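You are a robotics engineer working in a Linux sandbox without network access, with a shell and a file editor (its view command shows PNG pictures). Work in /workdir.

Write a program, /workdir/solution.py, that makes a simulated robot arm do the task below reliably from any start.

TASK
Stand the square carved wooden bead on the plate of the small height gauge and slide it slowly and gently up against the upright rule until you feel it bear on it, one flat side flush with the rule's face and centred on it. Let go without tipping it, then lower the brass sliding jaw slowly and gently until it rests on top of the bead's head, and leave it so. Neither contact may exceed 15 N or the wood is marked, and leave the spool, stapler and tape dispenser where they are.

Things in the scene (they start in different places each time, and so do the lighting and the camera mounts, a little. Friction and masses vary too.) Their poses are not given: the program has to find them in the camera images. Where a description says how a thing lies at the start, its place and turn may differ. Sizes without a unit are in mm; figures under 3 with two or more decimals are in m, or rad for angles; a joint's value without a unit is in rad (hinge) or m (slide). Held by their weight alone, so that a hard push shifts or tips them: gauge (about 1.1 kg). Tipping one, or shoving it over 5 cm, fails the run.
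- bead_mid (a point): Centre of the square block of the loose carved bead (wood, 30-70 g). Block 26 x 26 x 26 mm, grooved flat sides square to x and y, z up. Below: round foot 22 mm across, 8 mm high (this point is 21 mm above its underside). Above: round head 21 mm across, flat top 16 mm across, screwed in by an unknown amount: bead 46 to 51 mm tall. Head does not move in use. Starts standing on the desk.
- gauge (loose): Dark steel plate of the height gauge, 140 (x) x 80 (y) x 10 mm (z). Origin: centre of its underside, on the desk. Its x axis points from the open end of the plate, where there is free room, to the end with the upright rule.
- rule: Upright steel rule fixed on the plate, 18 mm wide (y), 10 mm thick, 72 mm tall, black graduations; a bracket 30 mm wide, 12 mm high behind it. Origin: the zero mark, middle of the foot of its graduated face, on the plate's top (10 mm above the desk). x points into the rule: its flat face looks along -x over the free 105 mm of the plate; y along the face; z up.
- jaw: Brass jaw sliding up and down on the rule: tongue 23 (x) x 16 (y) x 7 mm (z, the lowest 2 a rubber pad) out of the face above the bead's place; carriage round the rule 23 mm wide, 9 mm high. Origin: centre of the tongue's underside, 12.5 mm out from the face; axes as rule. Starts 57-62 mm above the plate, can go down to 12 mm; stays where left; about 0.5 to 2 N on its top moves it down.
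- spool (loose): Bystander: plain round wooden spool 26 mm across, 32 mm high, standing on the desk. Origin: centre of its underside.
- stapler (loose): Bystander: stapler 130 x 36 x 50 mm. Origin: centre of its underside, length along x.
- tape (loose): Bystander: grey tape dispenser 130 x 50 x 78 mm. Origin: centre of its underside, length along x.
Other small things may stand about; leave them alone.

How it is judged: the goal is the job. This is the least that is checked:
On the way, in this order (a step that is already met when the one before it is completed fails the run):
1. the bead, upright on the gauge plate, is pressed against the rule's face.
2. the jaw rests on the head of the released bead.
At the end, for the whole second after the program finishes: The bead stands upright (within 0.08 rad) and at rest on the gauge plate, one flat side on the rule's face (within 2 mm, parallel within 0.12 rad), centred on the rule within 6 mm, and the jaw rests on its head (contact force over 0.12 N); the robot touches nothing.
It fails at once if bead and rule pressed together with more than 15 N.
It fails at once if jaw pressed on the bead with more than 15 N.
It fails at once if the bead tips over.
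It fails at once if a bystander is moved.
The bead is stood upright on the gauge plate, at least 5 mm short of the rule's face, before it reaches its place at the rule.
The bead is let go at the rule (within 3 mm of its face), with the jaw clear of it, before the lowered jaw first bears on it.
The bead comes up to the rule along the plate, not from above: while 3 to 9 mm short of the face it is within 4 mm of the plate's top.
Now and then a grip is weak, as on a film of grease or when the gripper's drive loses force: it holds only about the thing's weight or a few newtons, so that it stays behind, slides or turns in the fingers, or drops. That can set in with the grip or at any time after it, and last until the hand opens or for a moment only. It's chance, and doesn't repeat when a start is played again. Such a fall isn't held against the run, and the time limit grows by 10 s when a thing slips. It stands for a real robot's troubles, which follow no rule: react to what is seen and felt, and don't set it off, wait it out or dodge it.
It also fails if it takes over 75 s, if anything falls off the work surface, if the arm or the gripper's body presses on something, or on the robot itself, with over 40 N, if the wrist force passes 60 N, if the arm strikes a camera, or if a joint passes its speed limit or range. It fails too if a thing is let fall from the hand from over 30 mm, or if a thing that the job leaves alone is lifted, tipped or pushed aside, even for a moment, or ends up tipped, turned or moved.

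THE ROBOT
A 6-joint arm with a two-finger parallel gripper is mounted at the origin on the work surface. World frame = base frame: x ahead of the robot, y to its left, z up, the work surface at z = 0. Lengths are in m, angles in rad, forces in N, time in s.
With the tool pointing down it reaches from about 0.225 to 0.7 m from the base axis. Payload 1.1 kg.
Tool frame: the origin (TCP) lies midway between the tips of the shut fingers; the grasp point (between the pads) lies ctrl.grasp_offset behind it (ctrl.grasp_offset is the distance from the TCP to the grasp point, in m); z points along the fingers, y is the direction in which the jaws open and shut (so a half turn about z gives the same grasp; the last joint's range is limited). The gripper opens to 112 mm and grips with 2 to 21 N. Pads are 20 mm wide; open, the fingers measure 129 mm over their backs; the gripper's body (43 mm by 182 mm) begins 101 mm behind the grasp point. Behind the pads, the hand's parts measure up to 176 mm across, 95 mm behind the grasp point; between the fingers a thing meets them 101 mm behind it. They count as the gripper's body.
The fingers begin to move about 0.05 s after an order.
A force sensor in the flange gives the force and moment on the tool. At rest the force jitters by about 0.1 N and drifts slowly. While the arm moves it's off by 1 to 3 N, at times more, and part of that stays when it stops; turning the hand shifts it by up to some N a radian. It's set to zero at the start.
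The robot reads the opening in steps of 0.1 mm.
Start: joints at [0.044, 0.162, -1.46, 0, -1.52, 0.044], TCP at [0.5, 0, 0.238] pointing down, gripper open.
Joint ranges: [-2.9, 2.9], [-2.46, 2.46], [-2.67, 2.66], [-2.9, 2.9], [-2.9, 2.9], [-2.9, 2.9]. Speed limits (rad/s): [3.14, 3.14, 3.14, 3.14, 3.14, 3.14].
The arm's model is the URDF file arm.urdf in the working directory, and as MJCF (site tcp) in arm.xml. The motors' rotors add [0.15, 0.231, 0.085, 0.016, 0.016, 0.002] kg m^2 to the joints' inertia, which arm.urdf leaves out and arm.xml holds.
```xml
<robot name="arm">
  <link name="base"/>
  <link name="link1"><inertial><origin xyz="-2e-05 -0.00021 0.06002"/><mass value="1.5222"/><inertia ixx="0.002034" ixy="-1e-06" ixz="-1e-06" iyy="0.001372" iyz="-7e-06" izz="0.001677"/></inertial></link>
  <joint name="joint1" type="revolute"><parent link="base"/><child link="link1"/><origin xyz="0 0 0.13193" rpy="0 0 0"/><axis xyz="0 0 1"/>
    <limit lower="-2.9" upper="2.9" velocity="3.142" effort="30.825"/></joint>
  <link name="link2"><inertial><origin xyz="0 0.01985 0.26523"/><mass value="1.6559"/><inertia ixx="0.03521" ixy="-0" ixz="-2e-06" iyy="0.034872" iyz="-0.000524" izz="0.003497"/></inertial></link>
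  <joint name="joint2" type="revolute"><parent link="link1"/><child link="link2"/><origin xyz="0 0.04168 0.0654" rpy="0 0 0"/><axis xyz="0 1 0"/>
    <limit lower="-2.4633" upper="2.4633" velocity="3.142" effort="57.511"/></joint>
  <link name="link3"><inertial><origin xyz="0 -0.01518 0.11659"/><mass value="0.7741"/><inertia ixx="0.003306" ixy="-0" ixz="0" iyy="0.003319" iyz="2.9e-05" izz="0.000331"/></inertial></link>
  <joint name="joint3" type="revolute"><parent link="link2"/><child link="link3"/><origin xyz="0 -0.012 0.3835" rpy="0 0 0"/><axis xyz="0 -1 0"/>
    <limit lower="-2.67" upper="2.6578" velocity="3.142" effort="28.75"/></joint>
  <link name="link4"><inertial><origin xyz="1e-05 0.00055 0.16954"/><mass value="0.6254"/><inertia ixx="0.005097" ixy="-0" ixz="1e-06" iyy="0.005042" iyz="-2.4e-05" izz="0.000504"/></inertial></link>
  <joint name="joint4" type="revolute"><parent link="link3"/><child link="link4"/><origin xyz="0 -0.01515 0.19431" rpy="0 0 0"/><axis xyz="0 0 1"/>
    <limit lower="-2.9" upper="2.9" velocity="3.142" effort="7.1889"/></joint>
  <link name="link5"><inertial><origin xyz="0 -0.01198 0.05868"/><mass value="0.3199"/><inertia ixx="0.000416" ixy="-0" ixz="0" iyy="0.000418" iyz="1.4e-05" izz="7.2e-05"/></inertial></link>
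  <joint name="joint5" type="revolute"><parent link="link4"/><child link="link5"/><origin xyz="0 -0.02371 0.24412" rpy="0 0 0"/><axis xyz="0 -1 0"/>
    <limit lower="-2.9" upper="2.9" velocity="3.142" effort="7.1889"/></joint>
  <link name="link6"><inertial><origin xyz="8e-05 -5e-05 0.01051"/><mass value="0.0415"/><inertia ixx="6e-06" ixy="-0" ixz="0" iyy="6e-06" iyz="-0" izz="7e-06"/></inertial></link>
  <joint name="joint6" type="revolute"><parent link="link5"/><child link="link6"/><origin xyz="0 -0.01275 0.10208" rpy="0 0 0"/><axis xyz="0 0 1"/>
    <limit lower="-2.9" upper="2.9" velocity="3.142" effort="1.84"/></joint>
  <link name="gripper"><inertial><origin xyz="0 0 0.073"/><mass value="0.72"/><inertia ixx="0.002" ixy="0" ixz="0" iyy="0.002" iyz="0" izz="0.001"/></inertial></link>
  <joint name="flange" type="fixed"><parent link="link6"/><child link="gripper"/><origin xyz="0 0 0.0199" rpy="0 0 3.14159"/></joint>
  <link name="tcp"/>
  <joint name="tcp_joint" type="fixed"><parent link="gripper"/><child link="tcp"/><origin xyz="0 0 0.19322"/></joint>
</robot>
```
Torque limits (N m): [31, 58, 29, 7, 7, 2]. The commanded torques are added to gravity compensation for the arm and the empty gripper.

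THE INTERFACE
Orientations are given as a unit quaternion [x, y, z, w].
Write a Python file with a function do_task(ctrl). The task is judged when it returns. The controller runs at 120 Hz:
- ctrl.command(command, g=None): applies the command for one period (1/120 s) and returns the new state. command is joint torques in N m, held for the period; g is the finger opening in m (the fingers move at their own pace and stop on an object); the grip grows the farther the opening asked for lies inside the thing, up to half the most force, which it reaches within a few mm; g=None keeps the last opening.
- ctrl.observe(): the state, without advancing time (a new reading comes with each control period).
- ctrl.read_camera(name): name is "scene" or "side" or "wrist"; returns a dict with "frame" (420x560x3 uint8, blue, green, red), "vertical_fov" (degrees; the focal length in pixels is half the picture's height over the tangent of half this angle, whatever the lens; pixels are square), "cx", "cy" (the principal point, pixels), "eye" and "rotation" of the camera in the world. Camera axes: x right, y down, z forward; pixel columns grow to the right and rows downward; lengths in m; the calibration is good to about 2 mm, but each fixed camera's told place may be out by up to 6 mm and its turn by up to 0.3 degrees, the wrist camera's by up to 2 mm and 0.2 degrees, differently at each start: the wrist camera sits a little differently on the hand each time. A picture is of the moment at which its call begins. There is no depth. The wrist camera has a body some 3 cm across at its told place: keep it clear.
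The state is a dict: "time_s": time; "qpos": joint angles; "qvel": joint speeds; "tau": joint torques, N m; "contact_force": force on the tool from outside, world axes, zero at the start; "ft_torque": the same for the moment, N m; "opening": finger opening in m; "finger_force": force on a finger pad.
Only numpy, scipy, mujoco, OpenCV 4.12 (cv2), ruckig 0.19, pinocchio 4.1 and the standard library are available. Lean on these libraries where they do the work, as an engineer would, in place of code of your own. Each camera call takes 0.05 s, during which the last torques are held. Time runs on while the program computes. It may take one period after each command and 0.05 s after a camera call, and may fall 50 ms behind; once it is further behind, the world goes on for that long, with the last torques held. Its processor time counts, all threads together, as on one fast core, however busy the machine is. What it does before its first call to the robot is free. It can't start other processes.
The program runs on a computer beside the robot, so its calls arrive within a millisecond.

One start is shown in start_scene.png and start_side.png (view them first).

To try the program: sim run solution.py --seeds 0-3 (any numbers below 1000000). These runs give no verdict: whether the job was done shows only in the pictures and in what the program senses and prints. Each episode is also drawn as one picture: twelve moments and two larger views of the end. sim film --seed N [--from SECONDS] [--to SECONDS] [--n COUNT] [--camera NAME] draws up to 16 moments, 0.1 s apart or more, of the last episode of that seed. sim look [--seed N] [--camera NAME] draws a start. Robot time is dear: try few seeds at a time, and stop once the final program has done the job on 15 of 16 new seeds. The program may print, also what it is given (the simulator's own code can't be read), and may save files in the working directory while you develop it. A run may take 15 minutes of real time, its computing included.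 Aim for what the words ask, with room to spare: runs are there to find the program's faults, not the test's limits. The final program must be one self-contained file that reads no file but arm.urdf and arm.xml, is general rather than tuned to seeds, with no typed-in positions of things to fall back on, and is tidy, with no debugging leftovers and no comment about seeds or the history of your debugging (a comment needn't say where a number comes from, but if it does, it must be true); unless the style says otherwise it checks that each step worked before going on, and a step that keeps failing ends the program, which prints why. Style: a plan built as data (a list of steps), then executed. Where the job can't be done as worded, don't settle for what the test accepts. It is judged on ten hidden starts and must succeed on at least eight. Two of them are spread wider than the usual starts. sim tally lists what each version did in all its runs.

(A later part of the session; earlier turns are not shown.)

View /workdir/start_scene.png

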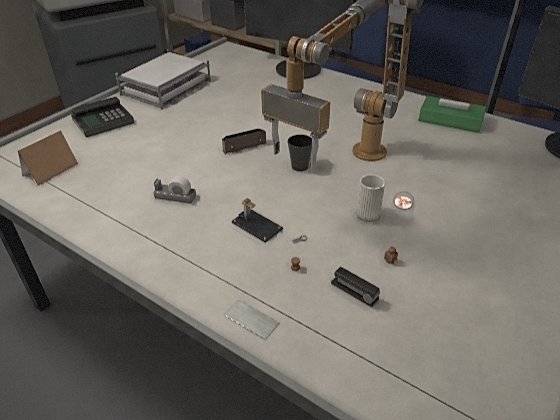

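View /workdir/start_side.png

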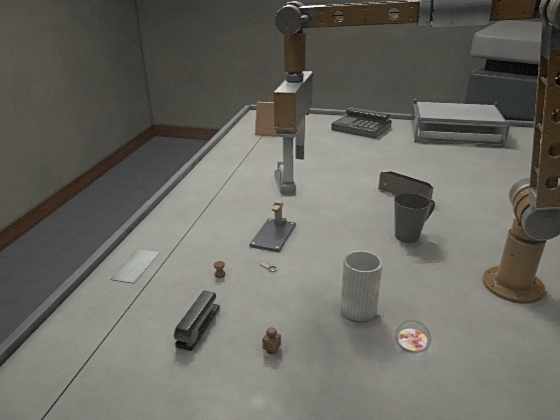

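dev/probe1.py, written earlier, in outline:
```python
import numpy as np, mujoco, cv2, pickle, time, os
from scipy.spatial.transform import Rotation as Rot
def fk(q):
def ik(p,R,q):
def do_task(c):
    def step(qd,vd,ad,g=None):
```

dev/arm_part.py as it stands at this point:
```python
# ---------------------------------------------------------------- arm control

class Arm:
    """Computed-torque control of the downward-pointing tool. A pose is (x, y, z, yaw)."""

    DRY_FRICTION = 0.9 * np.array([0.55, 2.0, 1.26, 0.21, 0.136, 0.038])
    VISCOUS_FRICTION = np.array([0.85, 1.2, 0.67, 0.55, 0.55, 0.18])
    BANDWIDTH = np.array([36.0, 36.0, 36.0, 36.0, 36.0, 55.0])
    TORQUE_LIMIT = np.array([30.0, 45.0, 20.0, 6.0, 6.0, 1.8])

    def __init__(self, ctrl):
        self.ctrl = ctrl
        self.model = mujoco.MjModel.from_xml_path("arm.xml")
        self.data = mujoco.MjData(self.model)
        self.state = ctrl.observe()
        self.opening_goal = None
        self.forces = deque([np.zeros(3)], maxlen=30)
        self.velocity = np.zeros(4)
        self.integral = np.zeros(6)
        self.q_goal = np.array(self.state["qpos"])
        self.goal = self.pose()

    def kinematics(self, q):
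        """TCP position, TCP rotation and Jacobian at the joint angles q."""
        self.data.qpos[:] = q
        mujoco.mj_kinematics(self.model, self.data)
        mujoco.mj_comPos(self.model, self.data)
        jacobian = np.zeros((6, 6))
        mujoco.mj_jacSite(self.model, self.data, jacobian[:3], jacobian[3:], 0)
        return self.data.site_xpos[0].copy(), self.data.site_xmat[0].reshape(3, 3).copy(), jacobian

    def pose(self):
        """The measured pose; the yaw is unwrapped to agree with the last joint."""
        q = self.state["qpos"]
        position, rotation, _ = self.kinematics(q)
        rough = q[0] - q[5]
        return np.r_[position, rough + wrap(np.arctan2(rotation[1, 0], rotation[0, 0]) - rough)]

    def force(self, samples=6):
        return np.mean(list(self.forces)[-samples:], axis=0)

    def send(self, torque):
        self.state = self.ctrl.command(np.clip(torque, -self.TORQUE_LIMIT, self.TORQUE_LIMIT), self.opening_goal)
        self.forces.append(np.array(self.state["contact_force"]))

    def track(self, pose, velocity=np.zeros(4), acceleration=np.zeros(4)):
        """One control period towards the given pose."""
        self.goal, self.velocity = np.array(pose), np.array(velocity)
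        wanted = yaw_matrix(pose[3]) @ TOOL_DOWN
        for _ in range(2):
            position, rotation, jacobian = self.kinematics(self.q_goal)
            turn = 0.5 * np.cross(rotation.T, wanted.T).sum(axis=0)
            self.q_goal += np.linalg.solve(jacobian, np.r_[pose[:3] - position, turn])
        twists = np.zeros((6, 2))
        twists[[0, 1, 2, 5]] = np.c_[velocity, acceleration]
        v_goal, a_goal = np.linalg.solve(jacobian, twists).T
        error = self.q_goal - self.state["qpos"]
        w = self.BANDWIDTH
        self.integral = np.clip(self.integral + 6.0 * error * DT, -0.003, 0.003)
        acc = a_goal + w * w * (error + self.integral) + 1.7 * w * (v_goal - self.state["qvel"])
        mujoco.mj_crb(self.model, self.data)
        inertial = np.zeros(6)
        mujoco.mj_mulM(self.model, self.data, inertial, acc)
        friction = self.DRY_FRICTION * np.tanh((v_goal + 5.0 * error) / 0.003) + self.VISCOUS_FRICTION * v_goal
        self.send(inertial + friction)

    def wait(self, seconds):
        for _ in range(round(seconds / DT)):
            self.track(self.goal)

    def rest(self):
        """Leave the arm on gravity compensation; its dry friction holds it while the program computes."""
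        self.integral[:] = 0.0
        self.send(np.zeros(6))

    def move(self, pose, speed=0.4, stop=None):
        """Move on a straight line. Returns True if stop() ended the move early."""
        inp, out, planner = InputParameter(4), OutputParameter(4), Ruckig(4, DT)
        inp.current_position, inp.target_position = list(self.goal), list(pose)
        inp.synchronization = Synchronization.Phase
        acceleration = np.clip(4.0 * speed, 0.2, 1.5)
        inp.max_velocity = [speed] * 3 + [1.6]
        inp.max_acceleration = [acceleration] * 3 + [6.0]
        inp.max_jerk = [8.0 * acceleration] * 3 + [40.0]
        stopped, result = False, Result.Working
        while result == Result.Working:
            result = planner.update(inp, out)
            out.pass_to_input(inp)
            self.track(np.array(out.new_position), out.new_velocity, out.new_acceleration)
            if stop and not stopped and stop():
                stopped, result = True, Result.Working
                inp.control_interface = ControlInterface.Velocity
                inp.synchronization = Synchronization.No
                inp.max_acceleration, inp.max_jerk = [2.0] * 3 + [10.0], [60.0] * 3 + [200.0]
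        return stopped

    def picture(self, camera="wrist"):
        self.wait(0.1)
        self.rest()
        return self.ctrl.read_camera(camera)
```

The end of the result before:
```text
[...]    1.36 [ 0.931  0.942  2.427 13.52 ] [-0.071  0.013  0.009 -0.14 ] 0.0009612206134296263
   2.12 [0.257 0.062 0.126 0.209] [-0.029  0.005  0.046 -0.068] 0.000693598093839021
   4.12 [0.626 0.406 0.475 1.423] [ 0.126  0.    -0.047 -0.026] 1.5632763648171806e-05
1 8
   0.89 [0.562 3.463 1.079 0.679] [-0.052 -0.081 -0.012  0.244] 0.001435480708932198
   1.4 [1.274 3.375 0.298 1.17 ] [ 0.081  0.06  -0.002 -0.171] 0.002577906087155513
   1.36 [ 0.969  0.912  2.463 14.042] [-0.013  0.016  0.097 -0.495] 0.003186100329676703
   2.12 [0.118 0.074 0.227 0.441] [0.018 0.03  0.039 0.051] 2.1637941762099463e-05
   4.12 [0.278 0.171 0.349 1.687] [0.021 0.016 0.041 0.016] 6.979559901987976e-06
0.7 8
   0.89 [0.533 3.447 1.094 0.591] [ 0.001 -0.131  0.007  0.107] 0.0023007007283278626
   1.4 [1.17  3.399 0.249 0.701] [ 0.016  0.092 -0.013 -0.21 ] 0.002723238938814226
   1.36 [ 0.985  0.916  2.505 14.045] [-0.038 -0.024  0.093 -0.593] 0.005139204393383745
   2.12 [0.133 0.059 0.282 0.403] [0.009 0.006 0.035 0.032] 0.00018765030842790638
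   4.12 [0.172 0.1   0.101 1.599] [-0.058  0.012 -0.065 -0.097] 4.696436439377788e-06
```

```bash
cd /workdir; sed -i 's/error = self.q_goal - self.state\["qpos"\]/error = self.q_goal - v_goal * DT - self.state["qpos"]/' dev/arm_part.py; cat dev/head.py dev/arm_part.py > dev/probe2.py; cat >> dev/probe2.py <<'E'
def do_task(c):
    a=Arm(c);S=[];a.opening_goal=0.0
    def shot(n):
        k=a.picture(n);S.append((n,k,dict(a.state),a.pose()))
    for p in [(.53,.2,.3,0),(.38,.2,.3,0),(.38,-.15,.3,0),(.53,-.15,.3,0)]:
        E=[]
        a.move(np.array(p),.4,lambda:E.append(a.pose()-a.goal) and False);shot('wrist');print(a.state['time_s'],(a.pose()-p).round(5),np.abs(E).max(0).round(4))
        if p[0]==.38 and p[1]<0: shot('side');shot('scene')
    p=a.pose();a.rest();t=time.process_time()
    while time.process_time()-t<1:pass
    a.rest();print(a.state['time_s'],a.pose()-p)
    pickle.dump(S,open('dev/s_%d.pkl'%(S[0][1]['cx']*1000),'wb'));print(int(S[0][1]['cx']*1000))
E
sim run dev/probe2.py --seeds 10,14,16,23; ls dev
```

```text
seed 10: ran (6.18 s, 0.19 s of it while the program computed)
  peaks (forces smoothed over 0.04 s; joint_speed as a share of its limit): {'wrist_N': 5.4, 'joint_speed': 0.38}
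  printed:
    1.0 [-0.00168  0.0024  -0.00488  0.00766] [0.0031 0.0027 0.0064 0.0079]
    1.9333 [0.00041 0.00062 0.00123 0.00542] [0.0024 0.004  0.0066 0.0122]
    3.3667 [0.00197 0.0002  0.00139 0.0017 ] [0.0022 0.0033 0.006  0.0108]
    4.6167 [-0.00037  0.0001   0.00025  0.00164] [0.003  0.0038 0.0086 0.0118]
    4.875 [-0.00301285 -0.00826939  0.01302896 -0.01585842]
    280650
seed 14: ran (6.18 s, 0.2 s of it while the program computed)
  peaks (forces smoothed over 0.04 s; joint_speed as a share of its limit): {'wrist_N': 5.23, 'joint_speed': 0.38}
  printed:
    1.0 [-0.00182  0.00263 -0.00489  0.00867] [0.0035 0.0033 0.0064 0.0081]
    1.9333 [0.00063 0.00068 0.00122 0.00577] [0.0024 0.0039 0.0066 0.0126]
    3.3667 [ 0.0016  -0.00061  0.0014  -0.0006 ] [0.0021 0.0034 0.0059 0.0105]
    4.6167 [-0.00162 -0.00308 -0.00019 -0.00895] [0.0028 0.003  0.0088 0.0068]
    4.8833 [-0.00014712 -0.0008143   0.01284136  0.00430197]
    280650
seed 16: ran (6.18 s, 0.2 s of it while the program computed)
  peaks (forces smoothed over 0.04 s; joint_speed as a share of its limit): {'wrist_N': 5.62, 'joint_speed': 0.37}
  printed:
    1.0 [-0.00168  0.00249 -0.00469  0.00893] [0.0031 0.0033 0.0065 0.0086]
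    1.9333 [0.00065 0.00019 0.00096 0.0027 ] [0.0028 0.0041 0.0066 0.0121]
    3.3667 [0.00211 0.0001  0.0017  0.00221] [0.002  0.0038 0.0058 0.0115]
    4.6167 [-0.00147 -0.00198  0.00026 -0.00556] [0.003  0.004  0.0088 0.0108]
    4.8833 [0.00168209 0.00498126 0.01297609 0.01143839]
    280650
seed 23: ran (6.18 s, 0.19 s of it while the program computed)
  peaks (forces smoothed over 0.04 s; joint_speed as a share of its limit): {'wrist_N': 5.34, 'joint_speed': 0.38}
  printed:
    1.0 [-0.00216  0.00286 -0.00482  0.00894] [0.0025 0.0035 0.0064 0.0086]
    1.9333 [0.0004  0.0013  0.0012  0.00958] [0.0024 0.0039 0.0066 0.0124]
    3.3667 [0.00213 0.00061 0.00149 0.00102] [0.002  0.0028 0.0059 0.0098]
    4.6167 [-1.59e-03 -2.00e-03  6.00e-05 -5.25e-03] [0.003  0.004  0.0088 0.0109]
    4.875 [0.00192122 0.00505921 0.01276872 0.01343621]
    280650
seed 10 drawn, picture: /workdir/pics/film_6_10.png
seed 14 drawn, picture: /workdir/pics/film_6_14.png
seed 16 drawn, picture: /workdir/pics/film_6_16.png
seed 23 drawn, picture: /workdir/pics/film_6_23.png
4 run
arm_part.py
armlib.py
head.py
ident.py
local.py
looks
p1.pkl
probe1.py
probe2.py
s_280650.pkl
```

```bash
cd /workdir; cat dev/head.py dev/arm_part.py > dev/probe3.py; cat >> dev/probe3.py <<'E'
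def do_task(c):
    a=Arm(c);S=[];a.opening_goal=0.0;L=[]
    send=a.send
    def s2(t):
        send(t);s=a.state;L.append(np.r_[s['time_s'],a.q_goal,s['qpos'],s['qvel'],t,s['tau'],s['contact_force']])
    a.send=s2
    def shot(n):
        k=a.picture(n);S.append((n,k,dict(a.state),a.pose()))
    a.move(np.array([.5,0,.3,0]),.3);a.wait(.6)
    a.BANDWIDTH=np.array([22.]*5+[40]);a.wait(.5)
    for j,A in enumerate([2.5,5,3.5,.8,.6,.15]):
        for sg in [1]*6+[-1]*12+[1]*6+[0]*12:
            t=np.zeros(6);t[j]=A*sg;a.send(t)
        a.wait(.3)
    for p in [(.53,.2,.3,0),(.38,.2,.3,0),(.38,-.15,.3,0),(.53,-.15,.3,0)]:
        E=[]
        a.move(np.array(p),.4,lambda:E.append(a.pose()-a.goal) and False);shot('wrist');print(a.state['time_s'],(a.pose()-p).round(5),np.abs(E).max(0).round(4))
        if p[0]==.38 and p[1]<0: shot('side');shot('scene')
    pickle.dump(S,open('dev/s_%d.pkl'%(time.time()*10),'wb'));np.save('dev/log3.npy',L)
E
sim run dev/probe3.py --seeds 16; python -c "
import numpy as np
np.set_printoptions(precision=3,suppress=True,linewidth=200)
L=np.load('dev/log3.npy')
for i in range(60,130):print(L[i,0].round(3),(L[i,1:7]-L[i,7:13])*1e3,L[i,13:19],L[i,19:25])
for j,A in enumerate([2.5,5,3.5,.8,.6,.15]):
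  i=np.where(L[:,19+j]==A)[0][0]
  print(j);print(L[i-1:i+30,13+j]);print(np.diff(L[i-2:i+30,7+j])*120);print(L[i-1:i+30,25+j]-L[i-1,25+j])
"
```

```text
seed 16: ran (11.29 s)
  peaks (forces smoothed over 0.04 s; joint_speed as a share of its limit): {'wrist_N': 3.65, 'joint_speed': 0.35}
  printed:
    6.325 [-0.00083 -0.00046 -0.0001   0.00174] [0.0011 0.0022 0.0004 0.0052]
    7.2583 [ 3.1e-04 -1.0e-05  2.0e-05  4.6e-04] [0.0015 0.0015 0.0003 0.0047]
    8.6917 [ 5.00e-05  1.90e-04  1.00e-04 -1.75e-03] [0.0014 0.0024 0.0005 0.0081]
    9.9417 [-0.00095 -0.00037 -0.00013 -0.00042] [0.0014 0.0016 0.0004 0.0044]
seed 16 drawn, picture: /workdir/pics/film_7_16.png
1 run
0.508 [ 4.237  5.524 12.335  4.431 -7.941 -2.269] [ 0.008 -0.505  0.866 -0.266 -0.15   0.   ] [  3.442 -42.989  31.091  -1.526  -0.229  -0.037]
0.517 [ 3.806  5.374 11.531  4.986 -8.21  -3.698] [ 0.054  0.587 -0.467  0.167 -0.023 -0.025] [  4.189  58.406 -25.752   3.133   0.27   -0.055]
0.525 [ 3.513  5.157 10.725  2.669 -8.451 -5.327] [ 0.03  -0.504  0.862 -0.204 -0.134 -0.047] [  2.475 -43.575  30.356  -1.057  -0.564  -0.058]
0.533 [ 2.993  5.009  9.87  -0.243 -8.911 -5.778] [ 0.038  0.582 -0.481  0.423 -0.028 -0.001] [  2.718  58.823 -26.959   2.758   0.164  -0.073]
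0.542 [ 2.29   4.664  9.087 -2.813 -8.991 -4.239] [ 0.03  -0.507  0.822 -0.138 -0.152 -0.09 ] [  0.882 -43.418  29.648  -2.349  -0.611  -0.09 ]
0.55 [ 1.088  4.473  8.234 -3.467 -9.098 -3.09 ] [ 0.05   0.587 -0.518  0.306 -0.029 -0.086] [  1.075  58.404 -26.974   1.723   0.203  -0.052]
0.558 [-0.249  4.037  7.547 -3.3   -9.146 -2.016] [ 0.005 -0.504  0.78  -0.27  -0.161 -0.062] [ -0.658 -44.202  29.586  -2.591  -0.638  -0.038]
0.567 [-1.718  3.802  6.826 -2.113 -9.36  -1.084] [-0.     0.594 -0.534  0.199 -0.03  -0.048] [ -0.038  57.58  -26.86    1.914   0.221  -0.04 ]
0.575 [-3.082  3.426  6.047 -1.461 -9.242 -0.15 ] [-0.018 -0.512  0.747 -0.343 -0.179 -0.02 ] [ -1.32  -44.954  29.251  -2.252  -0.7    -0.03 ]
0.583 [-4.159  3.256  5.243 -1.283 -9.349  0.901] [ 0.017  0.594 -0.538  0.212 -0.03   0.   ] [ -1.222  57.577 -27.004   2.039   0.265  -0.008]
0.592 [-4.583  2.954  4.37  -2.501 -9.232  2.453] [ 0.001 -0.518  0.74  -0.135 -0.201  0.   ] [ -4.035 -44.922  28.631  -2.605  -0.78    0.044]
0.6 [-4.516  2.787  3.558 -2.581 -9.244  4.556] [-0.     0.587 -0.542  0.243  0.    -0.001] [ -4.559  57.803 -27.411   1.047   0.263   0.062]
0.608 [-3.931  2.331  2.56  -2.677 -8.367  4.07 ] [-0.018 -0.512  0.744 -0.206 -0.146  0.056] [ -4.373 -44.596  27.935  -2.779  -0.918   0.088]
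0.617 [-3.18   2.15   1.652 -1.557 -7.215  2.098] [-0.052  0.596 -0.535  0.141 -0.056  0.084] [ -3.384  57.275 -28.137   1.37    0.053   0.063]
0.625 [-2.156  1.769  0.738 -0.927 -5.847  0.458] [-0.064 -0.511  0.742 -0.273 -0.203  0.055] [ -1.114 -44.908  27.263  -2.028  -0.735   0.035]
0.633 [-1.145  1.545 -0.095  0.104 -4.719 -1.019] [-0.046  0.594 -0.544  0.232 -0.043 -0.001] [ -0.024  57.414 -28.882   2.111   0.309   0.012]
0.642 [ 0.045  1.188 -1.045  0.257 -3.23  -2.466] [-0.031 -0.518  0.737 -0.265 -0.185 -0.001] [ -0.156 -45.118  25.602  -1.798  -0.681  -0.038]
0.65 [ 1.448  0.989 -1.863 -0.541 -2.045 -3.73 ] [ 0.007  0.589 -0.539  0.351 -0.013 -0.033] [  1.049  57.759 -31.607   2.503   0.356  -0.059]
0.658 [ 2.888  0.734 -2.849 -1.789 -0.66  -4.146] [ 0.001 -0.519  0.74  -0.145 -0.164  0.   ] [  0.274 -44.825  23.814  -2.312  -0.692  -0.06 ]
0.667 [ 3.934  0.504 -3.604 -1.454  0.523 -3.213] [ 0.001  0.588 -0.545  0.322  0.001 -0.075] [  1.874  57.743 -32.434   1.938   0.391  -0.081]
0.675 [ 4.498  0.115 -4.455 -0.107  2.038 -2.627] [-0.001 -0.514  0.728 -0.321 -0.081 -0.067] [  2.688 -45.12   23.126  -1.986  -0.428  -0.049]
0.683 [ 4.532 -0.146 -5.241  1.822  3.335 -2.348] [ 0.003  0.595 -0.552  0.367  0.05  -0.04 ] [  4.531  56.136 -33.07    2.959   0.474  -0.052]
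0.692 [ 4.093 -0.541 -6.039  3.46   4.9   -1.772] [ 0.008 -0.508  0.723 -0.273 -0.047 -0.055] [  3.573 -47.407  22.624  -1.419  -0.446  -0.055]
0.7 [ 3.732 -0.692 -6.817  2.369  5.789 -1.303] [ 0.055  0.591 -0.552  0.314 -0.001 -0.049] [  4.43   54.121 -33.66    3.257   0.467  -0.049]
0.708 [ 3.249 -0.93  -7.542 -0.149  5.851 -0.897] [ 0.02  -0.534  0.719 -0.225 -0.076 -0.032] [  1.779 -47.56   21.686  -1.469  -0.216  -0.039]
0.717 [ 2.757 -0.966 -8.257 -3.611  5.381 -0.634] [ 0.057  0.565 -0.561  0.368  0.067 -0.027] [  2.984  55.756 -34.857   2.602   0.606  -0.043]
0.725 [ 1.876 -1.284 -8.966 -6.039  5.192 -0.529] [ 0.031 -0.533  0.722 -0.062 -0.041 -0.006] [  0.237 -46.106  20.434  -2.425  -0.432  -0.032]
0.733 [ 0.324 -1.381 -9.615 -5.156  4.59  -0.475] [ 0.02   0.583 -0.574  0.264  0.038 -0.004] [  0.268  55.591 -35.691   1.423   0.375  -0.038]
0.742 [ -1.09   -1.609 -10.17   -4.637   4.231  -0.466] [ 0.001 -0.521  0.691 -0.33  -0.063  0.   ] [ -0.12  -47.314  20.131  -2.31   -0.488  -0.033]
0.75 [ -2.471  -1.709 -10.761  -4.292   3.692  -0.482] [-0.     0.585 -0.582  0.213  0.031 -0.   ] [ -0.441  54.814 -35.891   2.111   0.335  -0.037]
0.758 [ -3.756  -1.969 -11.298  -4.323   3.454  -0.419] [ 0.    -0.533  0.681 -0.255 -0.096  0.001] [ -2.05  -47.211  19.343  -2.315  -0.592  -0.033]
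0.767 [ -4.634  -1.929 -11.682  -4.359   2.63   -0.029] [ 0.007  0.567 -0.584  0.223  0.018 -0.   ] [ -3.068  55.697 -36.739   1.605   0.334  -0.031]
0.775 [ -4.622  -2.095 -11.955  -5.497   1.927   1.082] [-0.001 -0.553  0.611 -0.112 -0.125  0.   ] [ -4.416 -45.665  18.113  -2.64   -0.657  -0.003]
0.783 [ -4.2    -1.863 -11.92   -5.326   0.48    2.869] [-0.01   0.543 -0.627  0.215  0.048 -0.001] [ -4.945  55.735 -36.005   0.913   0.408   0.04 ]
0.792 [ -3.382  -1.875 -11.801  -5.007  -0.052   5.031] [-0.046 -0.569  0.581 -0.239 -0.013  0.036] [ -3.966 -45.025  18.267  -2.628  -0.82    0.062]
0.8 [ -2.444  -1.761 -11.529  -3.658   0.384   6.589] [-0.072  0.546 -0.65   0.152  0.008 -0.   ] [ -2.118  55.852 -35.869   1.594  -0.064   0.069]
0.808 [ -1.29   -1.786 -11.206  -2.855   1.362   4.699] [-0.057 -0.556  0.592 -0.309 -0.117  0.11 ] [ -0.186 -45.968  19.141  -1.93   -0.66    0.098]
0.817 [ -0.079  -1.471 -10.723  -2.142   2.2     2.652] [-0.026  0.545 -0.689  0.227  0.026  0.091] [  0.314  55.166 -35.401   2.161   0.445   0.045]
0.825 [  1.181  -1.426 -10.399  -2.137   3.419   0.713] [-0.002 -0.568  0.586 -0.269 -0.06   0.062] [  0.1   -46.897  20.573  -2.114  -0.444   0.035]
0.833 [  2.398  -1.289 -10.058  -1.669   4.437  -1.098] [ 0.016  0.543 -0.688  0.248  0.054  0.009] [  1.08   55.758 -35.151   2.067   0.496   0.017]
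0.842 [ 3.699 -1.303 -9.778 -1.623  5.744 -2.881] [ 0.007 -0.56   0.593 -0.258 -0.03  -0.   ] [  1.113 -46.952  20.919  -2.095  -0.334  -0.044]
0.85 [ 4.426 -1.133 -9.389 -0.405  6.729 -3.91 ] [-0.002  0.548 -0.689  0.283  0.099 -0.001] [  2.897  55.055 -34.751   2.293   0.584  -0.068]
0.858 [ 4.428 -1.189 -9.07   2.568  7.993 -2.6  ] [ 0.002 -0.553  0.584 -0.285 -0.06  -0.075] [  3.559 -47.61   21.441  -1.723  -0.256  -0.079]
0.867 [ 4.082 -0.967 -8.481  4.878  7.878 -1.84 ] [ 0.025  0.549 -0.708  0.105  0.045 -0.07 ] [  4.604  54.449 -33.984   3.149   0.888  -0.048]
0.875 [ 3.88  -0.857 -8.148  3.603  7.255 -1.443] [ 0.031 -0.572  0.574 -0.231  0.001 -0.047] [  4.165 -47.711  22.227  -0.683   0.082  -0.039]
0.883 [ 3.309 -0.608 -7.787  1.698  6.144 -1.462] [ 0.031  0.529 -0.69   0.442  0.163 -0.023] [  3.261  55.479 -33.814   2.912   0.804  -0.044]
0.892 [ 2.495 -0.54  -7.378  0.01   5.196 -1.106] [ 0.036 -0.573  0.595 -0.253  0.016 -0.026] [  1.575 -46.357  21.779  -1.932  -0.287  -0.048]
0.9 [ 1.864 -0.275 -7.016 -3.328  3.967 -0.723] [ 0.078  0.535 -0.688  0.339  0.164 -0.033] [  1.972  56.209 -34.104   2.439   0.666  -0.045]
0.908 [ 0.766 -0.183 -6.667 -5.047  2.957 -0.602] [ 0.021 -0.566  0.587 -0.102 -0.001 -0.005] [ -1.07  -46.028  22.079  -2.71   -0.391  -0.029]
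0.917 [-0.856  0.006 -6.132 -3.078  1.815 -0.557] [-0.     0.545 -0.704  0.189  0.138 -0.004] [ -0.102  56.147 -33.28    1.321   0.624  -0.038]
0.925 [-2.394 -0.044 -5.768 -1.734  1.012 -0.537] [-0.001 -0.557  0.574 -0.435  0.003 -0.001] [ -0.529 -46.112  22.873  -2.205  -0.384  -0.035]
0.933 [-3.69   0.221 -5.356 -1.599 -0.073 -0.541] [-0.     0.548 -0.693  0.194  0.113 -0.001] [ -0.728  55.903 -32.808   2.246   0.523  -0.037]
0.942 [-4.626  0.242 -5.011 -2.241 -0.918 -0.327] [-0.    -0.567  0.592 -0.198 -0.061 -0.   ] [ -2.856 -45.394  22.93   -2.473  -0.564  -0.032]
0.95 [-5.185  0.48  -4.562 -2.274 -2.075  0.298] [-0.001  0.538 -0.689  0.225  0.036 -0.   ] [ -4.049  57.728 -32.948   1.222   0.372  -0.023]
0.958 [-4.961  0.482 -4.273 -2.829 -2.887  1.709] [ 0.001 -0.552  0.584 -0.164 -0.074 -0.002] [ -4.602 -43.916  22.986  -2.823  -0.537   0.019]
0.967 [-4.34   0.642 -3.854 -2.142 -3.879  3.51 ] [-0.033  0.544 -0.689  0.155  0.04   0.018] [ -4.982  57.048 -32.164   0.932   0.276   0.051]
0.975 [-3.41   0.567 -3.76  -1.247 -4.039  5.783] [-0.054 -0.547  0.606 -0.285 -0.027  0.033] [ -2.826 -44.229  23.277  -2.434  -0.65    0.064]
0.983 [-2.43   0.562 -3.544  0.337 -3.603  5.487] [-0.077  0.563 -0.661  0.175  0.001  0.05 ] [ -1.425  57.116 -32.659   1.797   0.043   0.08 ]
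0.992 [-1.186  0.374 -3.384  1.159 -2.762  3.598] [-0.05  -0.539  0.621 -0.308 -0.119  0.097] [  0.156 -45.202  23.187  -1.666  -0.598   0.074]
1.0 [ 0.328  0.47  -3.254  0.456 -2.178  1.9  ] [-0.014  0.566 -0.661  0.327  0.     0.071] [  0.443  56.47  -32.499   2.586   0.346   0.04 ]
1.008 [ 1.876  0.308 -3.215 -0.799 -1.135  0.294] [-0.    -0.546  0.621 -0.128 -0.107  0.048] [ -0.007 -45.836  23.597  -2.123  -0.531   0.036]
1.017 [ 3.164  0.319 -3.028 -0.685 -0.418 -1.303] [ 0.005  0.562 -0.657  0.26   0.027  0.001] [  0.916  56.405 -32.276   1.659   0.423   0.005]
1.025 [ 4.21   0.203 -3.01  -0.241  0.605 -2.93 ] [-0.003 -0.541  0.62  -0.283 -0.061  0.001] [  2.088 -46.052  23.569  -2.042  -0.441  -0.045]
1.033 [ 4.515  0.17  -2.806  1.813  1.485 -4.016] [-0.     0.573 -0.663  0.286  0.085  0.   ] [  3.908  55.712 -32.191   2.543   0.62   -0.069]
1.042 [ 4.04  -0.107 -2.692  5.299  2.7   -2.538] [ 0.005 -0.527  0.61  -0.297 -0.009 -0.076] [  3.799 -47.653  24.077  -1.427  -0.295  -0.079]
1.05 [ 3.683 -0.179 -2.669  5.807  3.704 -1.34 ] [ 0.047  0.579 -0.662  0.165  0.088 -0.067] [  4.544  53.204 -31.47    3.167   0.623  -0.045]
1.058 [ 3.413 -0.245 -2.603  3.208  4.416 -0.687] [ 0.024 -0.541  0.632 -0.204 -0.057 -0.037] [  2.878 -49.157  24.26   -1.071  -0.179  -0.031]
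1.067 [ 2.902 -0.155 -2.379  0.131  3.567 -0.47 ] [ 0.038  0.55  -0.657  0.406  0.088 -0.012] [  3.027  54.059 -31.949   2.695   0.874  -0.031]
1.075 [ 2.058 -0.296 -2.354 -2.509  2.927 -0.47 ] [ 0.036 -0.561  0.61  -0.097  0.     0.002] [  1.041 -47.614  24.065  -2.266  -0.107  -0.027]
1.083 [ 0.697 -0.206 -2.135 -2.664  1.932 -0.689] [ 0.036  0.558 -0.669  0.257  0.158  0.   ] [  0.543  54.209 -31.546   1.43    0.704  -0.033]
0
[-0.001  0.027  0.062  0.09   0.108  0.126  0.144  0.028 -0.039 -0.106 -0.084 -0.     0.017 -0.001 -0.06  -0.128 -0.161 -0.16  -0.155 -0.032  0.035  0.103  0.064 -0.017 -0.011 -0.02  -0.     0.
  0.    -0.     0.   ]
[ 0.015  0.028  0.054  0.088  0.095  0.117  0.144  0.152  0.164  0.16   0.138  0.043 -0.024 -0.09  -0.119 -0.108 -0.108 -0.133 -0.164 -0.176 -0.172 -0.173 -0.154 -0.044  0.068  0.068  0.035  0.007
  0.07   0.068  0.034]
[ 0.     0.138 -0.093  0.01   0.284  0.365  0.246 -1.277 -2.327 -2.322 -4.84  -5.628 -4.641 -3.85  -2.426 -2.322 -3.117 -4.079 -4.155 -2.099 -0.97  -0.992  1.998  1.944  0.718 -1.368 -2.188 -1.636
 -1.646 -1.645 -1.637]
1
[ 0.001  0.054  0.072  0.077  0.089  0.105  0.121 -0.001  0.    -0.001 -0.001 -0.008 -0.038 -0.077 -0.095 -0.095 -0.095 -0.112 -0.141 -0.005  0.    -0.001  0.001  0.028  0.076  0.025  0.009 -0.001
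 -0.    -0.002 -0.001]
[ 0.003  0.015  0.033  0.078  0.091  0.105  0.116  0.125  0.056  0.005 -0.029 -0.034 -0.045 -0.068 -0.068 -0.093 -0.096 -0.129 -0.137 -0.14  -0.079  0.008  0.052  0.069  0.064  0.085  0.03  -0.01
 -0.012  0.005  0.024]
[ 0.     5.21   6.487  6.764  6.57   6.338  6.311 -0.921 -3.025 -3.015 -3.017 -2.818 -1.933 -1.645 -2.24  -2.923 -2.846 -2.277 -1.83   3.173  7.071  7.085  7.07   6.042  5.48   3.59   2.461  2.178
  2.05   2.047  2.053]
2
[-0.001  0.088  0.106  0.131  0.162  0.166  0.199  0.002 -0.    -0.001 -0.044 -0.083 -0.132 -0.203 -0.237 -0.247 -0.28  -0.331 -0.374 -0.11  -0.061  0.     0.     0.006  0.094  0.056  0.049 -0.001
 -0.001  0.001  0.   ]
[-0.003  0.012  0.078  0.138  0.148  0.158  0.216  0.211  0.069 -0.061 -0.076 -0.051 -0.141 -0.197 -0.197 -0.243 -0.297 -0.319 -0.37  -0.359 -0.192  0.02   0.061  0.052  0.126  0.134  0.054 -0.022
 -0.028  0.019  0.048]
[ 0.     3.656  4.52   4.342  4.328  4.598  4.222 -0.926 -2.231 -2.221 -1.595 -1.722 -1.519 -1.23  -1.685 -1.915 -1.587 -1.395 -1.457  1.696  4.328  3.972  4.759  4.735  3.517  1.65   1.275  1.941
  1.271  1.246  1.259]
3
[ 0.001  0.099  0.191  0.294  0.366  0.43   0.495  0.269  0.067 -0.093 -0.183 -0.24  -0.32  -0.379 -0.436 -0.494 -0.547 -0.597 -0.628 -0.344 -0.123  0.037  0.149  0.236  0.318  0.258  0.185  0.047
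  0.001  0.     0.001]
[-0.005  0.044  0.186  0.304  0.358  0.454  0.521  0.457  0.105 -0.109 -0.138 -0.244 -0.331 -0.39  -0.46  -0.517 -0.58  -0.633 -0.66  -0.529 -0.195  0.019  0.135  0.227  0.328  0.35   0.199  0.061
  0.026  0.021  0.002]
[ 0.     0.579  0.543  0.45   0.497  0.482  0.47  -0.201 -0.14  -0.122 -0.295 -0.345 -0.241 -0.287 -0.274 -0.226 -0.213 -0.208 -0.236  0.304  0.346  0.576  0.486  0.512  0.466  0.094  0.182  0.457
  0.094  0.098  0.095]
4
[ 0.     0.132  0.137  0.134  0.198  0.234  0.281  0.037 -0.096 -0.001 -0.    -0.085 -0.123 -0.204 -0.297 -0.371 -0.395 -0.332 -0.394 -0.117 -0.001 -0.101 -0.019  0.056  0.104  0.056  0.007  0.031
  0.088  0.04   0.06 ]
[-0.     0.002  0.015  0.169  0.229  0.229  0.308  0.348  0.368  0.243 -0.083 -0.156 -0.093 -0.231 -0.389 -0.379 -0.304 -0.342 -0.493 -0.52  -0.496 -0.242  0.101  0.085  0.086  0.262  0.373  0.32
  0.082 -0.008  0.123]
[ 0.     0.24   0.573  0.631  0.372  0.45   0.396  0.147 -0.102 -0.788 -0.476 -0.204 -0.345 -0.178 -0.082 -0.114 -0.15  -0.539 -0.107  0.004  0.357  1.033  0.431  0.402  0.491  0.174  0.203  0.02
 -0.162  0.196 -0.01 ]
5
[ 0.     0.182  0.228  0.35   0.42   0.474  0.519  0.049  0.002 -0.137 -0.282 -0.384 -0.456 -0.501 -0.534 -0.552 -0.567 -0.563 -0.581 -0.095 -0.011  0.196  0.324  0.414  0.476  0.269  0.225  0.086
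 -0.    -0.001 -0.   ]
[ 0.008 -0.003  0.152  0.438  0.438  0.533  0.591  0.594  0.536 -0.354 -0.509 -0.492 -0.502 -0.51  -0.526 -0.558 -0.561 -0.589 -0.732 -0.712 -0.543  0.515  0.588  0.574  0.564  0.546  0.407  0.056
  0.052  0.036 -0.022]
[ 0.     0.02   0.066  0.009  0.033  0.016  0.015 -0.002 -0.138 -0.075 -0.053 -0.073 -0.063 -0.061 -0.064 -0.089 -0.07  -0.094 -0.056 -0.066  0.126  0.023  0.02   0.022  0.007  0.003 -0.046  0.005
  0.007 -0.034 -0.034]
```

```bash
cd /workdir; cat > dev/ident2.py <<'E'
import sys; sys.path.insert(0,'dev')
from probe1 import *
L=np.load('dev/log3.npy');t=L[:,0];q=L[:,7:13];v=L[:,13:19];tau=L[:,19:25];tm=L[:,25:31]
th=np.cumsum((v+np.roll(v,1,0))/2,0)/120
H=np.full((900,1500,3),255,np.uint8)
for j,A in enumerate([2.5,5,3.5,.8,.6,.15]):
  i=np.where(L[:,19+j]==A)[0][0];s=slice(i-1,i+50)
  x=(th[s,j]-q[s,j]);x-=x[0];y=tm[s,j]
  print(j);print((x*1e3).round(1));print(y.round(2))
i=np.where(t>5.3)[0][0]
for k in range(i,i+250,3):print(t[k].round(2),((L[k,1:7]-q[k])*1e3).round(1),v[k].round(2),L[k,31:34].round(1))
E
python dev/ident2.py
```

```text
0
[ 0.  -0.1 -0.2 -0.3 -0.3 -0.3 -0.3 -0.9 -2.3 -4.3 -6.2 -6.9 -6.6 -5.8 -5.1 -5.  -5.3 -5.5 -5.4 -4.8 -3.3 -1.3  0.7  1.3  0.6 -0.1 -0.5 -0.6 -1.2 -1.7 -2.
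 -2.3 -2.8 -3.1 -3.4 -3.8 -4.1 -4.4 -4.6 -5.  -5.3 -5.4 -5.6 -5.5 -5.4 -5.2 -4.9 -4.7 -4.4 -4.1 -3.9]
[ 1.64  1.78  1.55  1.65  1.93  2.01  1.89  0.37 -0.69 -0.68 -3.2  -3.99 -3.   -2.21 -0.78 -0.68 -1.47 -2.44 -2.51 -0.46  0.67  0.65  3.64  3.59  2.36  0.27
 -0.55  0.01 -0.   -0.    0.01 -0.   -0.    0.01 -0.    0.01 -0.01  0.54  0.52  0.27 -0.05 -0.36 -0.47 -0.62 -0.55 -0.45 -0.3  -0.05  0.26  0.51  0.59]
1
[ 0.   0.1  0.4  0.3  0.3  0.2  0.2 -0.4 -0.9 -0.9 -0.7 -0.4 -0.2 -0.2 -0.3 -0.3 -0.3 -0.1 -0.   0.5  1.2  1.1  0.7  0.2  0.1 -0.2 -0.3 -0.2 -0.1 -0.1 -0.3
 -0.3  0.1  0.3  0.3  0.3  0.1  0.2  0.2  0.  -0.1 -0.   0.   0.  -0.  -0.   0.   0.1  0.1  0.1 -0. ]
[-12.04  -6.83  -5.55  -5.27  -5.47  -5.7   -5.73 -12.96 -15.06 -15.05 -15.05 -14.85 -13.97 -13.68 -14.28 -14.96 -14.88 -14.31 -13.87  -8.86  -4.97  -4.95
  -4.97  -5.99  -6.56  -8.45  -9.58  -9.86  -9.99  -9.99  -9.98 -10.    -9.99  -9.99  -9.98  -9.99  -9.98 -10.63 -10.46 -10.79 -11.42 -11.59 -11.58 -11.56
 -11.47 -11.36 -11.39 -11.39 -11.18 -11.12 -10.94]
2
[ 0.   0.3  0.4  0.3  0.3  0.3  0.  -0.9 -1.5 -1.  -0.5 -0.6 -0.3 -0.1 -0.3 -0.3  0.   0.1  0.3  1.2  2.1  1.7  1.2  0.8  0.2 -0.3 -0.3  0.   0.3  0.1 -0.3
 -0.3 -0.   0.4  0.4  0.3  0.2  0.4  0.4  0.3  0.2  0.2  0.1 -0.  -0.1 -0.  -0.1 -0.  -0.  -0.1 -0. ]
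[ 6.48 10.14 11.   10.82 10.81 11.08 10.7   5.56  4.25  4.26  4.89  4.76  4.96  5.25  4.8   4.57  4.89  5.09  5.02  8.18 10.81 10.45 11.24 11.22 10.    8.13
  7.76  8.42  7.75  7.73  7.74  7.75  7.74  7.75  7.74  7.73  7.74  9.8   9.94  9.63  9.38  9.44  9.38  8.99  8.8   8.84  8.85  8.87  8.85  8.81  8.82]
3
[ 0.   0.1 -0.3 -0.8 -1.  -1.5 -2.  -2.6 -2.1 -1.3 -1.3 -1.  -0.6 -0.3  0.2  0.6  1.1  1.6  2.   2.4  2.1  1.5  1.2  0.9  0.5 -0.   0.2  0.6  0.6  0.4  0.4
  0.5  0.6  0.5  0.6  0.6  0.6  0.5  0.4  0.5  0.5  0.3  0.2  0.2  0.1  0.1  0.1  0.   0.   0.1  0. ]
[-0.49  0.09  0.05 -0.04  0.   -0.01 -0.02 -0.69 -0.63 -0.61 -0.79 -0.84 -0.73 -0.78 -0.77 -0.72 -0.71 -0.7  -0.73 -0.19 -0.15  0.08 -0.01  0.02 -0.03 -0.4
 -0.31 -0.04 -0.4  -0.39 -0.4  -0.38 -0.4  -0.39 -0.38 -0.4  -0.39 -0.06 -0.12 -0.05 -0.03 -0.08 -0.13 -0.17 -0.18 -0.2  -0.18 -0.18 -0.17 -0.17 -0.15]
4
[ 0.   0.5  1.5  1.3  0.7  0.6  0.2 -1.4 -4.7 -7.1 -6.4 -5.5 -5.6 -5.  -3.8 -3.5 -4.1 -4.3 -3.2 -1.   2.6  4.2  2.9  2.3  2.3  0.7 -2.1 -4.6 -4.8 -4.2 -4.8
 -4.8 -3.8 -2.6 -1.7 -1.3 -1.1 -0.3  1.1  2.1  1.9  1.6  1.7  1.5  1.2  0.8  0.6  0.5  0.2 -0.2 -1. ]
[-0.07  0.17  0.5   0.56  0.3   0.38  0.32  0.08 -0.17 -0.86 -0.55 -0.28 -0.42 -0.25 -0.15 -0.19 -0.22 -0.61 -0.18 -0.07  0.29  0.96  0.36  0.33  0.42  0.1
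  0.13 -0.05 -0.23  0.12 -0.08 -0.11  0.16  0.01  0.   -0.01 -0.01  0.16  0.14  0.36  0.31  0.16  0.24  0.17  0.13  0.14  0.14  0.14  0.13  0.11  0.01]
5
[ 0.   0.8  1.2 -0.  -0.5 -1.2 -1.9 -4.5 -8.8 -6.4 -3.9 -2.6 -1.9 -1.6 -1.6 -1.4 -1.4 -1.2  0.1  3.2  7.3  3.8  1.  -0.7 -1.7 -3.1 -4.4 -3.6 -3.7 -4.  -3.8
 -3.7 -3.7 -3.7 -3.6 -3.7 -3.7 -3.7 -3.6 -3.6 -3.6 -3.6 -3.6 -3.6 -3.7 -3.6 -3.6 -3.6 -3.6 -3.7 -3.6]
[ 0.03  0.05  0.09  0.04  0.06  0.04  0.04  0.03 -0.11 -0.05 -0.03 -0.05 -0.04 -0.03 -0.04 -0.06 -0.04 -0.07 -0.03 -0.04  0.15  0.05  0.05  0.05  0.03  0.03
 -0.02  0.03  0.03 -0.01 -0.01 -0.01  0.01  0.01 -0.01 -0.    0.01  0.05  0.03  0.04  0.04  0.05  0.04  0.04  0.05  0.03  0.04  0.03  0.06  0.06  0.04]
5.31 [ 2.6  0.4  0.5 -0.  -0.   0.1] [ 0.04  0.    0.   -0.    0.   -0.  ] [-0.1 -0.  -0.4]
5.33 [1.5 0.3 0.5 0.  0.1 0.2] [ 0.05  0.01  0.    0.   -0.    0.01] [-0.5  0.1 -0. ]
5.36 [ 0.5  0.1  0.3  0.1  0.6 -0.4] [ 0.06  0.02  0.02 -0.    0.    0.05] [-0.4 -0.8  0.3]
5.38 [-0.2 -0.4  0.1  0.2  0.6 -1.3] [ 0.08  0.03  0.03  0.   -0.    0.07] [-0.3 -1.5 -0.2]
5.41 [-0.8 -1.  -0.3  0.3  0.4 -2. ] [ 0.12  0.04  0.04 -0.   -0.    0.1 ] [-0.4 -1.9 -1.2]
5.43 [-1.3 -1.5 -0.8  0.3  0.6 -2.7] [ 0.17  0.05  0.05 -0.    0.    0.15] [-0.9 -1.4 -0.1]
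5.46 [-1.6 -1.7 -1.   0.3  0.3 -3.4] [ 0.24  0.06  0.07  0.   -0.    0.22] [-0.8 -1.7 -0.6]
5.48 [-1.7 -1.7 -1.1  0.2  0.2 -3.8] [0.3  0.07 0.08 0.01 0.   0.27] [-0.8 -2.2 -0.9]
5.51 [-1.8 -1.7 -1.2  0.1 -0.1 -4.2] [ 0.37  0.09  0.1  -0.   -0.    0.33] [ 0.  -1.8 -0.4]
5.53 [-1.8 -1.6 -1.2  0.2 -0.5 -4.4] [ 0.44  0.11  0.13 -0.    0.    0.39] [-1.4 -2.  -0.4]
5.56 [-1.7 -1.3 -1.   0.1 -0.9 -4.8] [ 0.51  0.13  0.16  0.   -0.01  0.45] [-0.2 -1.4  0.1]
5.58 [-1.6 -1.  -0.8  0.2 -1.1 -4.9] [ 0.57  0.16  0.19 -0.   -0.02  0.51] [-0.6 -1.5  0.1]
5.61 [-1.4 -0.8 -0.5  0.1 -1.4 -5. ] [ 0.63  0.19  0.23  0.   -0.02  0.55] [-2.3 -1.8 -0. ]
5.63 [-1.1 -0.6 -0.3  0.  -1.6 -5. ] [ 0.67  0.23  0.27 -0.   -0.03  0.59] [-1.2 -2.2  0.3]
5.66 [-0.9 -0.3 -0.  -0.1 -1.7 -4.9] [ 0.7   0.26  0.31 -0.   -0.04  0.61] [-1.2 -0.7  0.6]
5.68 [-0.7 -0.   0.3 -0.1 -1.8 -4.8] [ 0.72  0.29  0.34  0.   -0.05  0.63] [-1.3 -0.5 -0.5]
5.71 [-0.4  0.2  0.5 -0.2 -1.8 -4.8] [ 0.71  0.31  0.37 -0.   -0.06  0.63] [-0.1 -0.7 -1. ]
5.73 [-0.1  0.4  0.6 -0.2 -1.7 -4.8] [ 0.71  0.33  0.4  -0.   -0.06  0.62] [0.5 0.2 0. ]
5.76 [ 0.2  0.6  0.7 -0.1 -1.6 -4.6] [ 0.7   0.36  0.43  0.   -0.07  0.61] [-0.9 -1.2  1.1]
5.78 [ 0.4  0.7  0.8 -0.1 -1.6 -4.6] [ 0.69  0.38  0.46  0.   -0.08  0.6 ] [-1.8 -1.5 -0.3]
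5.81 [ 0.6  0.7  0.7 -0.2 -1.6 -4.6] [ 0.68  0.4   0.49 -0.   -0.08  0.59] [-0.5 -0.8 -1.6]
5.83 [ 0.6  0.6  0.7 -0.2 -1.6 -4.5] [ 0.67  0.42  0.51 -0.   -0.09  0.58] [-0.3 -0.4 -1.1]
5.86 [ 0.5  0.6  0.7 -0.2 -1.8 -4.3] [ 0.63  0.43  0.53  0.   -0.11  0.56] [ 0.3 -0.1 -0.7]
5.88 [-0.1  0.6  0.7 -0.2 -2.5 -4. ] [ 0.58  0.42  0.53 -0.   -0.12  0.52] [-0.3 -0.2 -1.3]
5.91 [-1.4  0.6  0.8 -0.2 -4.4 -3.7] [ 0.51  0.42  0.52 -0.   -0.15  0.49] [-0.6 -1.4  0.3]
5.93 [-2.5  0.7  0.6 -1.2 -6.1 -2.7] [ 0.52  0.39  0.51 -0.   -0.07  0.42] [-1.2  2.3 -1.1]
5.96 [-1.9  0.7  0.7 -0.8 -5.4  0.4] [ 0.41  0.36  0.46  0.   -0.13  0.38] [-0.7  3.4 -1.1]
5.98 [-0.1  0.7  0.7 -0.4 -4.2  4. ] [ 0.33  0.32  0.41 -0.   -0.13  0.33] [-0.4  1.9 -0.5]
6.01 [ 1.3  0.7  0.7 -0.3 -3.   2.3] [ 0.27  0.28  0.36 -0.   -0.12  0.32] [ 0.1  1.3 -1. ]
6.03 [ 2.3  0.7  0.6 -0.3 -2.1  0.6] [ 0.24  0.24  0.3  -0.   -0.09  0.24] [ 0.1  0.5 -0.9]
6.06 [ 2.6  0.6  0.5 -0.3 -1.4 -0.5] [ 0.19  0.19  0.24 -0.   -0.07  0.17] [-0.6  1.  -0.3]
6.08 [ 2.7  0.5  0.5 -0.4 -0.9 -0.5] [ 0.15  0.14  0.17  0.   -0.06  0.1 ] [-0.7  0.4 -0.4]
6.11 [ 2.6  0.4  0.4 -0.3 -0.5  0.2] [ 0.1   0.09  0.12 -0.   -0.04  0.05] [-1.   0.2 -0.3]
6.13 [ 2.4  0.2  0.4 -0.3 -0.2  1. ] [ 0.07  0.06  0.07 -0.   -0.02  0.02] [-1.2 -0.5 -0. ]
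6.16 [ 2.   0.   0.2 -0.2  0.1  1.6] [ 0.04  0.03  0.04  0.   -0.01  0.  ] [-1.  -0.4 -0.2]
6.18 [ 1.6 -0.2  0.  -0.2  0.   1.9] [ 0.03  0.01  0.01 -0.   -0.    0.  ] [-1.1 -0.5 -0.7]
6.21 [ 1.  -0.2  0.2 -0.1  0.   2. ] [ 0.02  0.   -0.   -0.    0.    0.  ] [-0.5 -0.6 -0.9]
6.23 [ 0.4 -0.1  0.  -0.1  1.   1.9] [ 0.02 -0.    0.   -0.   -0.    0.  ] [-0.6 -0.9 -0.4]
6.26 [ 0.1  0.  -0.  -0.2  1.6  1.9] [ 0.01  0.    0.   -0.   -0.   -0.  ] [-0.6 -0.5  0.3]
6.28 [-0.1 -0.   0.  -0.2  2.3  1.9] [ 0.    0.    0.   -0.    0.02 -0.  ] [-0.7 -0.1 -0. ]
6.31 [ 0.1 -0.1  0.1 -0.1  2.8  2. ] [-0.   -0.   -0.   -0.    0.03 -0.  ] [-0.4 -0.8 -0.6]
6.38 [ 0.6 -0.1  0.1 -0.1  3.   1.9] [-0.    0.    0.   -0.    0.01 -0.  ] [-0.6 -0.7  0. ]
6.41 [ 0.8 -0.3 -0.1 -0.1  2.9  1.5] [ 0.02 -0.01 -0.01  0.   -0.    0.02] [-0.8 -0.7 -0.3]
6.43 [ 1.2 -0.4 -0.3 -0.1  1.5  1.1] [ 0.04 -0.05 -0.06 -0.    0.    0.03] [-0.3 -1.  -0.3]
6.46 [ 1.9 -0.6 -0.5 -0.1 -1.8  0.6] [ 0.07 -0.11 -0.13 -0.    0.08  0.04] [ 1.8 -0.4 -0.7]
6.48 [ 2.7 -0.7 -0.8  0.3 -1.6  0.1] [ 0.05 -0.19 -0.23 -0.01  0.01  0.06] [ 2.1 -1.6 -0.8]
6.51 [ 2.8 -0.5 -0.8  0.1 -0.2 -0.9] [ 0.08 -0.28 -0.36  0.01  0.02  0.07] [ 2.9 -1.5  0. ]
6.53 [ 1.7 -0.3 -0.7 -0.   1.2 -2.3] [ 0.14 -0.38 -0.49  0.    0.05  0.08] [ 1.  -0.7 -1. ]
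6.56 [ 0.4  0.  -0.5 -0.1  2.3 -2.9] [ 0.18 -0.48 -0.61 -0.    0.09  0.09] [-0.2  0.1  0.4]
6.58 [-0.7  0.2 -0.2 -0.1  2.9 -2.5] [ 0.19 -0.57 -0.72 -0.    0.12  0.12] [ 1.  -0.4 -0.4]
6.61 [-1.5  0.6  0.1 -0.1  3.1 -1.8] [ 0.21 -0.67 -0.83  0.    0.15  0.15] [ 0.9 -1.7 -1.5]
6.63 [-1.9  0.8  0.4 -0.1  3.1 -1.3] [ 0.23 -0.75 -0.93 -0.    0.17  0.18] [ 1.   0.  -2.1]
6.66 [-2.1  0.9  0.7 -0.1  2.8 -1.1] [ 0.25 -0.83 -1.01  0.    0.18  0.22] [ 1.8  0.5 -1.7]
6.68 [-2.   1.   0.8 -0.1  2.3 -1.1] [ 0.27 -0.88 -1.05 -0.    0.19  0.25] [ 1.1 -0.4 -1.1]
6.71 [-1.8  1.1  0.8 -0.1  1.6 -1.1] [ 0.29 -0.91 -1.08  0.    0.18  0.27] [-0.   0.2 -0.5]
6.73 [-1.6  1.   0.9 -0.1  0.8 -1.3] [ 0.31 -0.93 -1.08  0.    0.17  0.28] [-1.1  0.4 -0.8]
6.76 [-1.3  0.8  0.7 -0.1  0.  -1.5] [ 0.33 -0.93 -1.06 -0.    0.15  0.29] [ 0.3 -1.6 -1.5]
6.78 [-1.   0.6  0.6 -0.1 -0.6 -1.8] [ 0.33 -0.91 -1.02  0.    0.15  0.3 ] [ 0.4 -0.7 -1.9]
6.81 [-0.9  0.3  0.3 -0.2  0.  -2. ] [ 0.32 -0.88 -0.97 -0.    0.14  0.29] [ 1.1 -0.9 -1.6]
6.83 [-1.3 -0.1 -0.2 -0.2  2.4 -1.6] [ 0.31 -0.83 -0.89  0.    0.1   0.29] [ 0.3 -1.5 -0.3]
6.86 [-2.3 -0.3 -0.3 -0.1  2.6 -1.3] [ 0.27 -0.77 -0.82 -0.    0.07  0.28] [-0.2 -1.7 -0.8]
6.88 [-3.  -0.5 -0.6 -1.1  1.3 -0.2] [ 0.32 -0.68 -0.71  0.    0.08  0.25] [-1.1  1.3 -1. ]
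6.91 [-1.9 -0.8 -0.9 -0.2 -0.   2.4] [ 0.23 -0.6  -0.61  0.    0.06  0.24] [-0.3 -0.5 -0.6]
6.93 [-0.3 -1.  -1.1 -0.1 -1.   4.4] [ 0.19 -0.51 -0.52  0.    0.04  0.24] [-1.6 -1.6  0.4]
6.96 [ 1.  -1.3 -1.3 -0.1 -1.1  4.9] [ 0.17 -0.42 -0.42  0.    0.    0.22] [ 0.2 -0.5  1.2]
6.98 [ 1.8 -1.4 -1.3 -0.2 -1.   3. ] [ 0.14 -0.34 -0.34  0.    0.    0.19] [-0.5 -0.4 -0.1]
7.01 [ 2.3 -1.4 -1.5 -0.2 -1.1  1.5] [ 0.12 -0.26 -0.25 -0.   -0.    0.14] [-0.3  0.3 -1. ]
7.03 [ 2.5 -1.3 -1.4 -0.2 -1.2  0.6] [ 0.09 -0.18 -0.17  0.   -0.    0.08] [-0.8  0.  -1. ]
7.06 [ 2.5 -1.2 -1.2 -0.1 -1.3  0.5] [ 0.06 -0.11 -0.11  0.   -0.    0.04] [-0.3 -0.4 -0.8]
7.08 [ 2.2 -1.  -1.  -0.1 -1.5  0.7] [ 0.04 -0.06 -0.06 -0.    0.    0.02] [-0.2  0.1 -1.1]
7.11 [ 1.8 -0.7 -0.7 -0.1 -1.5  0.8] [ 0.03 -0.03 -0.03 -0.   -0.    0.01] [-0.1 -0.4 -0.8]
7.13 [ 1.4 -0.4 -0.4 -0.  -1.6  0.9] [ 0.02 -0.01 -0.01  0.    0.   -0.  ] [ 0.3 -0.1 -0.7]
7.16 [ 0.9 -0.4 -0.5 -0.1 -1.2  0.9] [ 0.02 -0.   -0.    0.   -0.02  0.  ] [ 0.5 -0.4 -0.5]
7.18 [ 0.5 -0.4 -0.4 -0.1 -1.3  0.9] [ 0.01  0.    0.    0.   -0.01  0.  ] [ 0.7 -0.4 -0.7]
7.21 [ 0.2 -0.5 -0.4 -0.1 -0.9  0.9] [ 0.01  0.   -0.   -0.   -0.02  0.  ] [ 0.1 -0.4 -0.6]
7.23 [ 0.3 -0.4 -0.4 -0.1 -0.7  0.8] [-0.   -0.    0.   -0.   -0.01  0.  ] [ 0.2 -0.7 -0.8]
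7.26 [ 0.4 -0.4 -0.5  0.  -0.3  0.8] [ 0. -0.  0.  0. -0.  0.] [ 0.5 -0.9 -0.6]
7.33 [ 0.4 -0.5 -0.5 -0.1  0.1  0.8] [-0.01 -0.01  0.    0.   -0.   -0.  ] [ 0.5 -0.5 -0.6]
7.36 [ 0.2 -0.4 -0.5 -0.2 -0.6  0.4] [-0.02 -0.02 -0.02  0.   -0.   -0.  ] [ 0.1  0.1 -0.7]
7.38 [ 0.  -0.2 -0.4 -0.2 -2.4  0. ] [-0.06 -0.05 -0.04 -0.   -0.05 -0.05] [ 0.2  0.1 -0.7]
7.41 [-0.  -0.  -0.3 -0.2 -5.1  0.2] [-0.12 -0.08 -0.07  0.    0.   -0.11] [ 1.4  1.6 -1.2]
7.43 [ 0.1  0.1 -0.3 -0.3 -3.5  0.8] [-0.19 -0.11 -0.11  0.   -0.06 -0.17] [ 0.4  1.  -0.2]
7.46 [ 0.2  0.3 -0.1 -0.3 -1.8  1.6] [-0.26 -0.16 -0.15 -0.   -0.06 -0.24] [-1.2  0.6 -0.1]
7.48 [ 0.3  0.5  0.  -0.2 -0.4  2.5] [-0.34 -0.2  -0.19  0.   -0.05 -0.3 ] [-1.   0.1  0.1]
```

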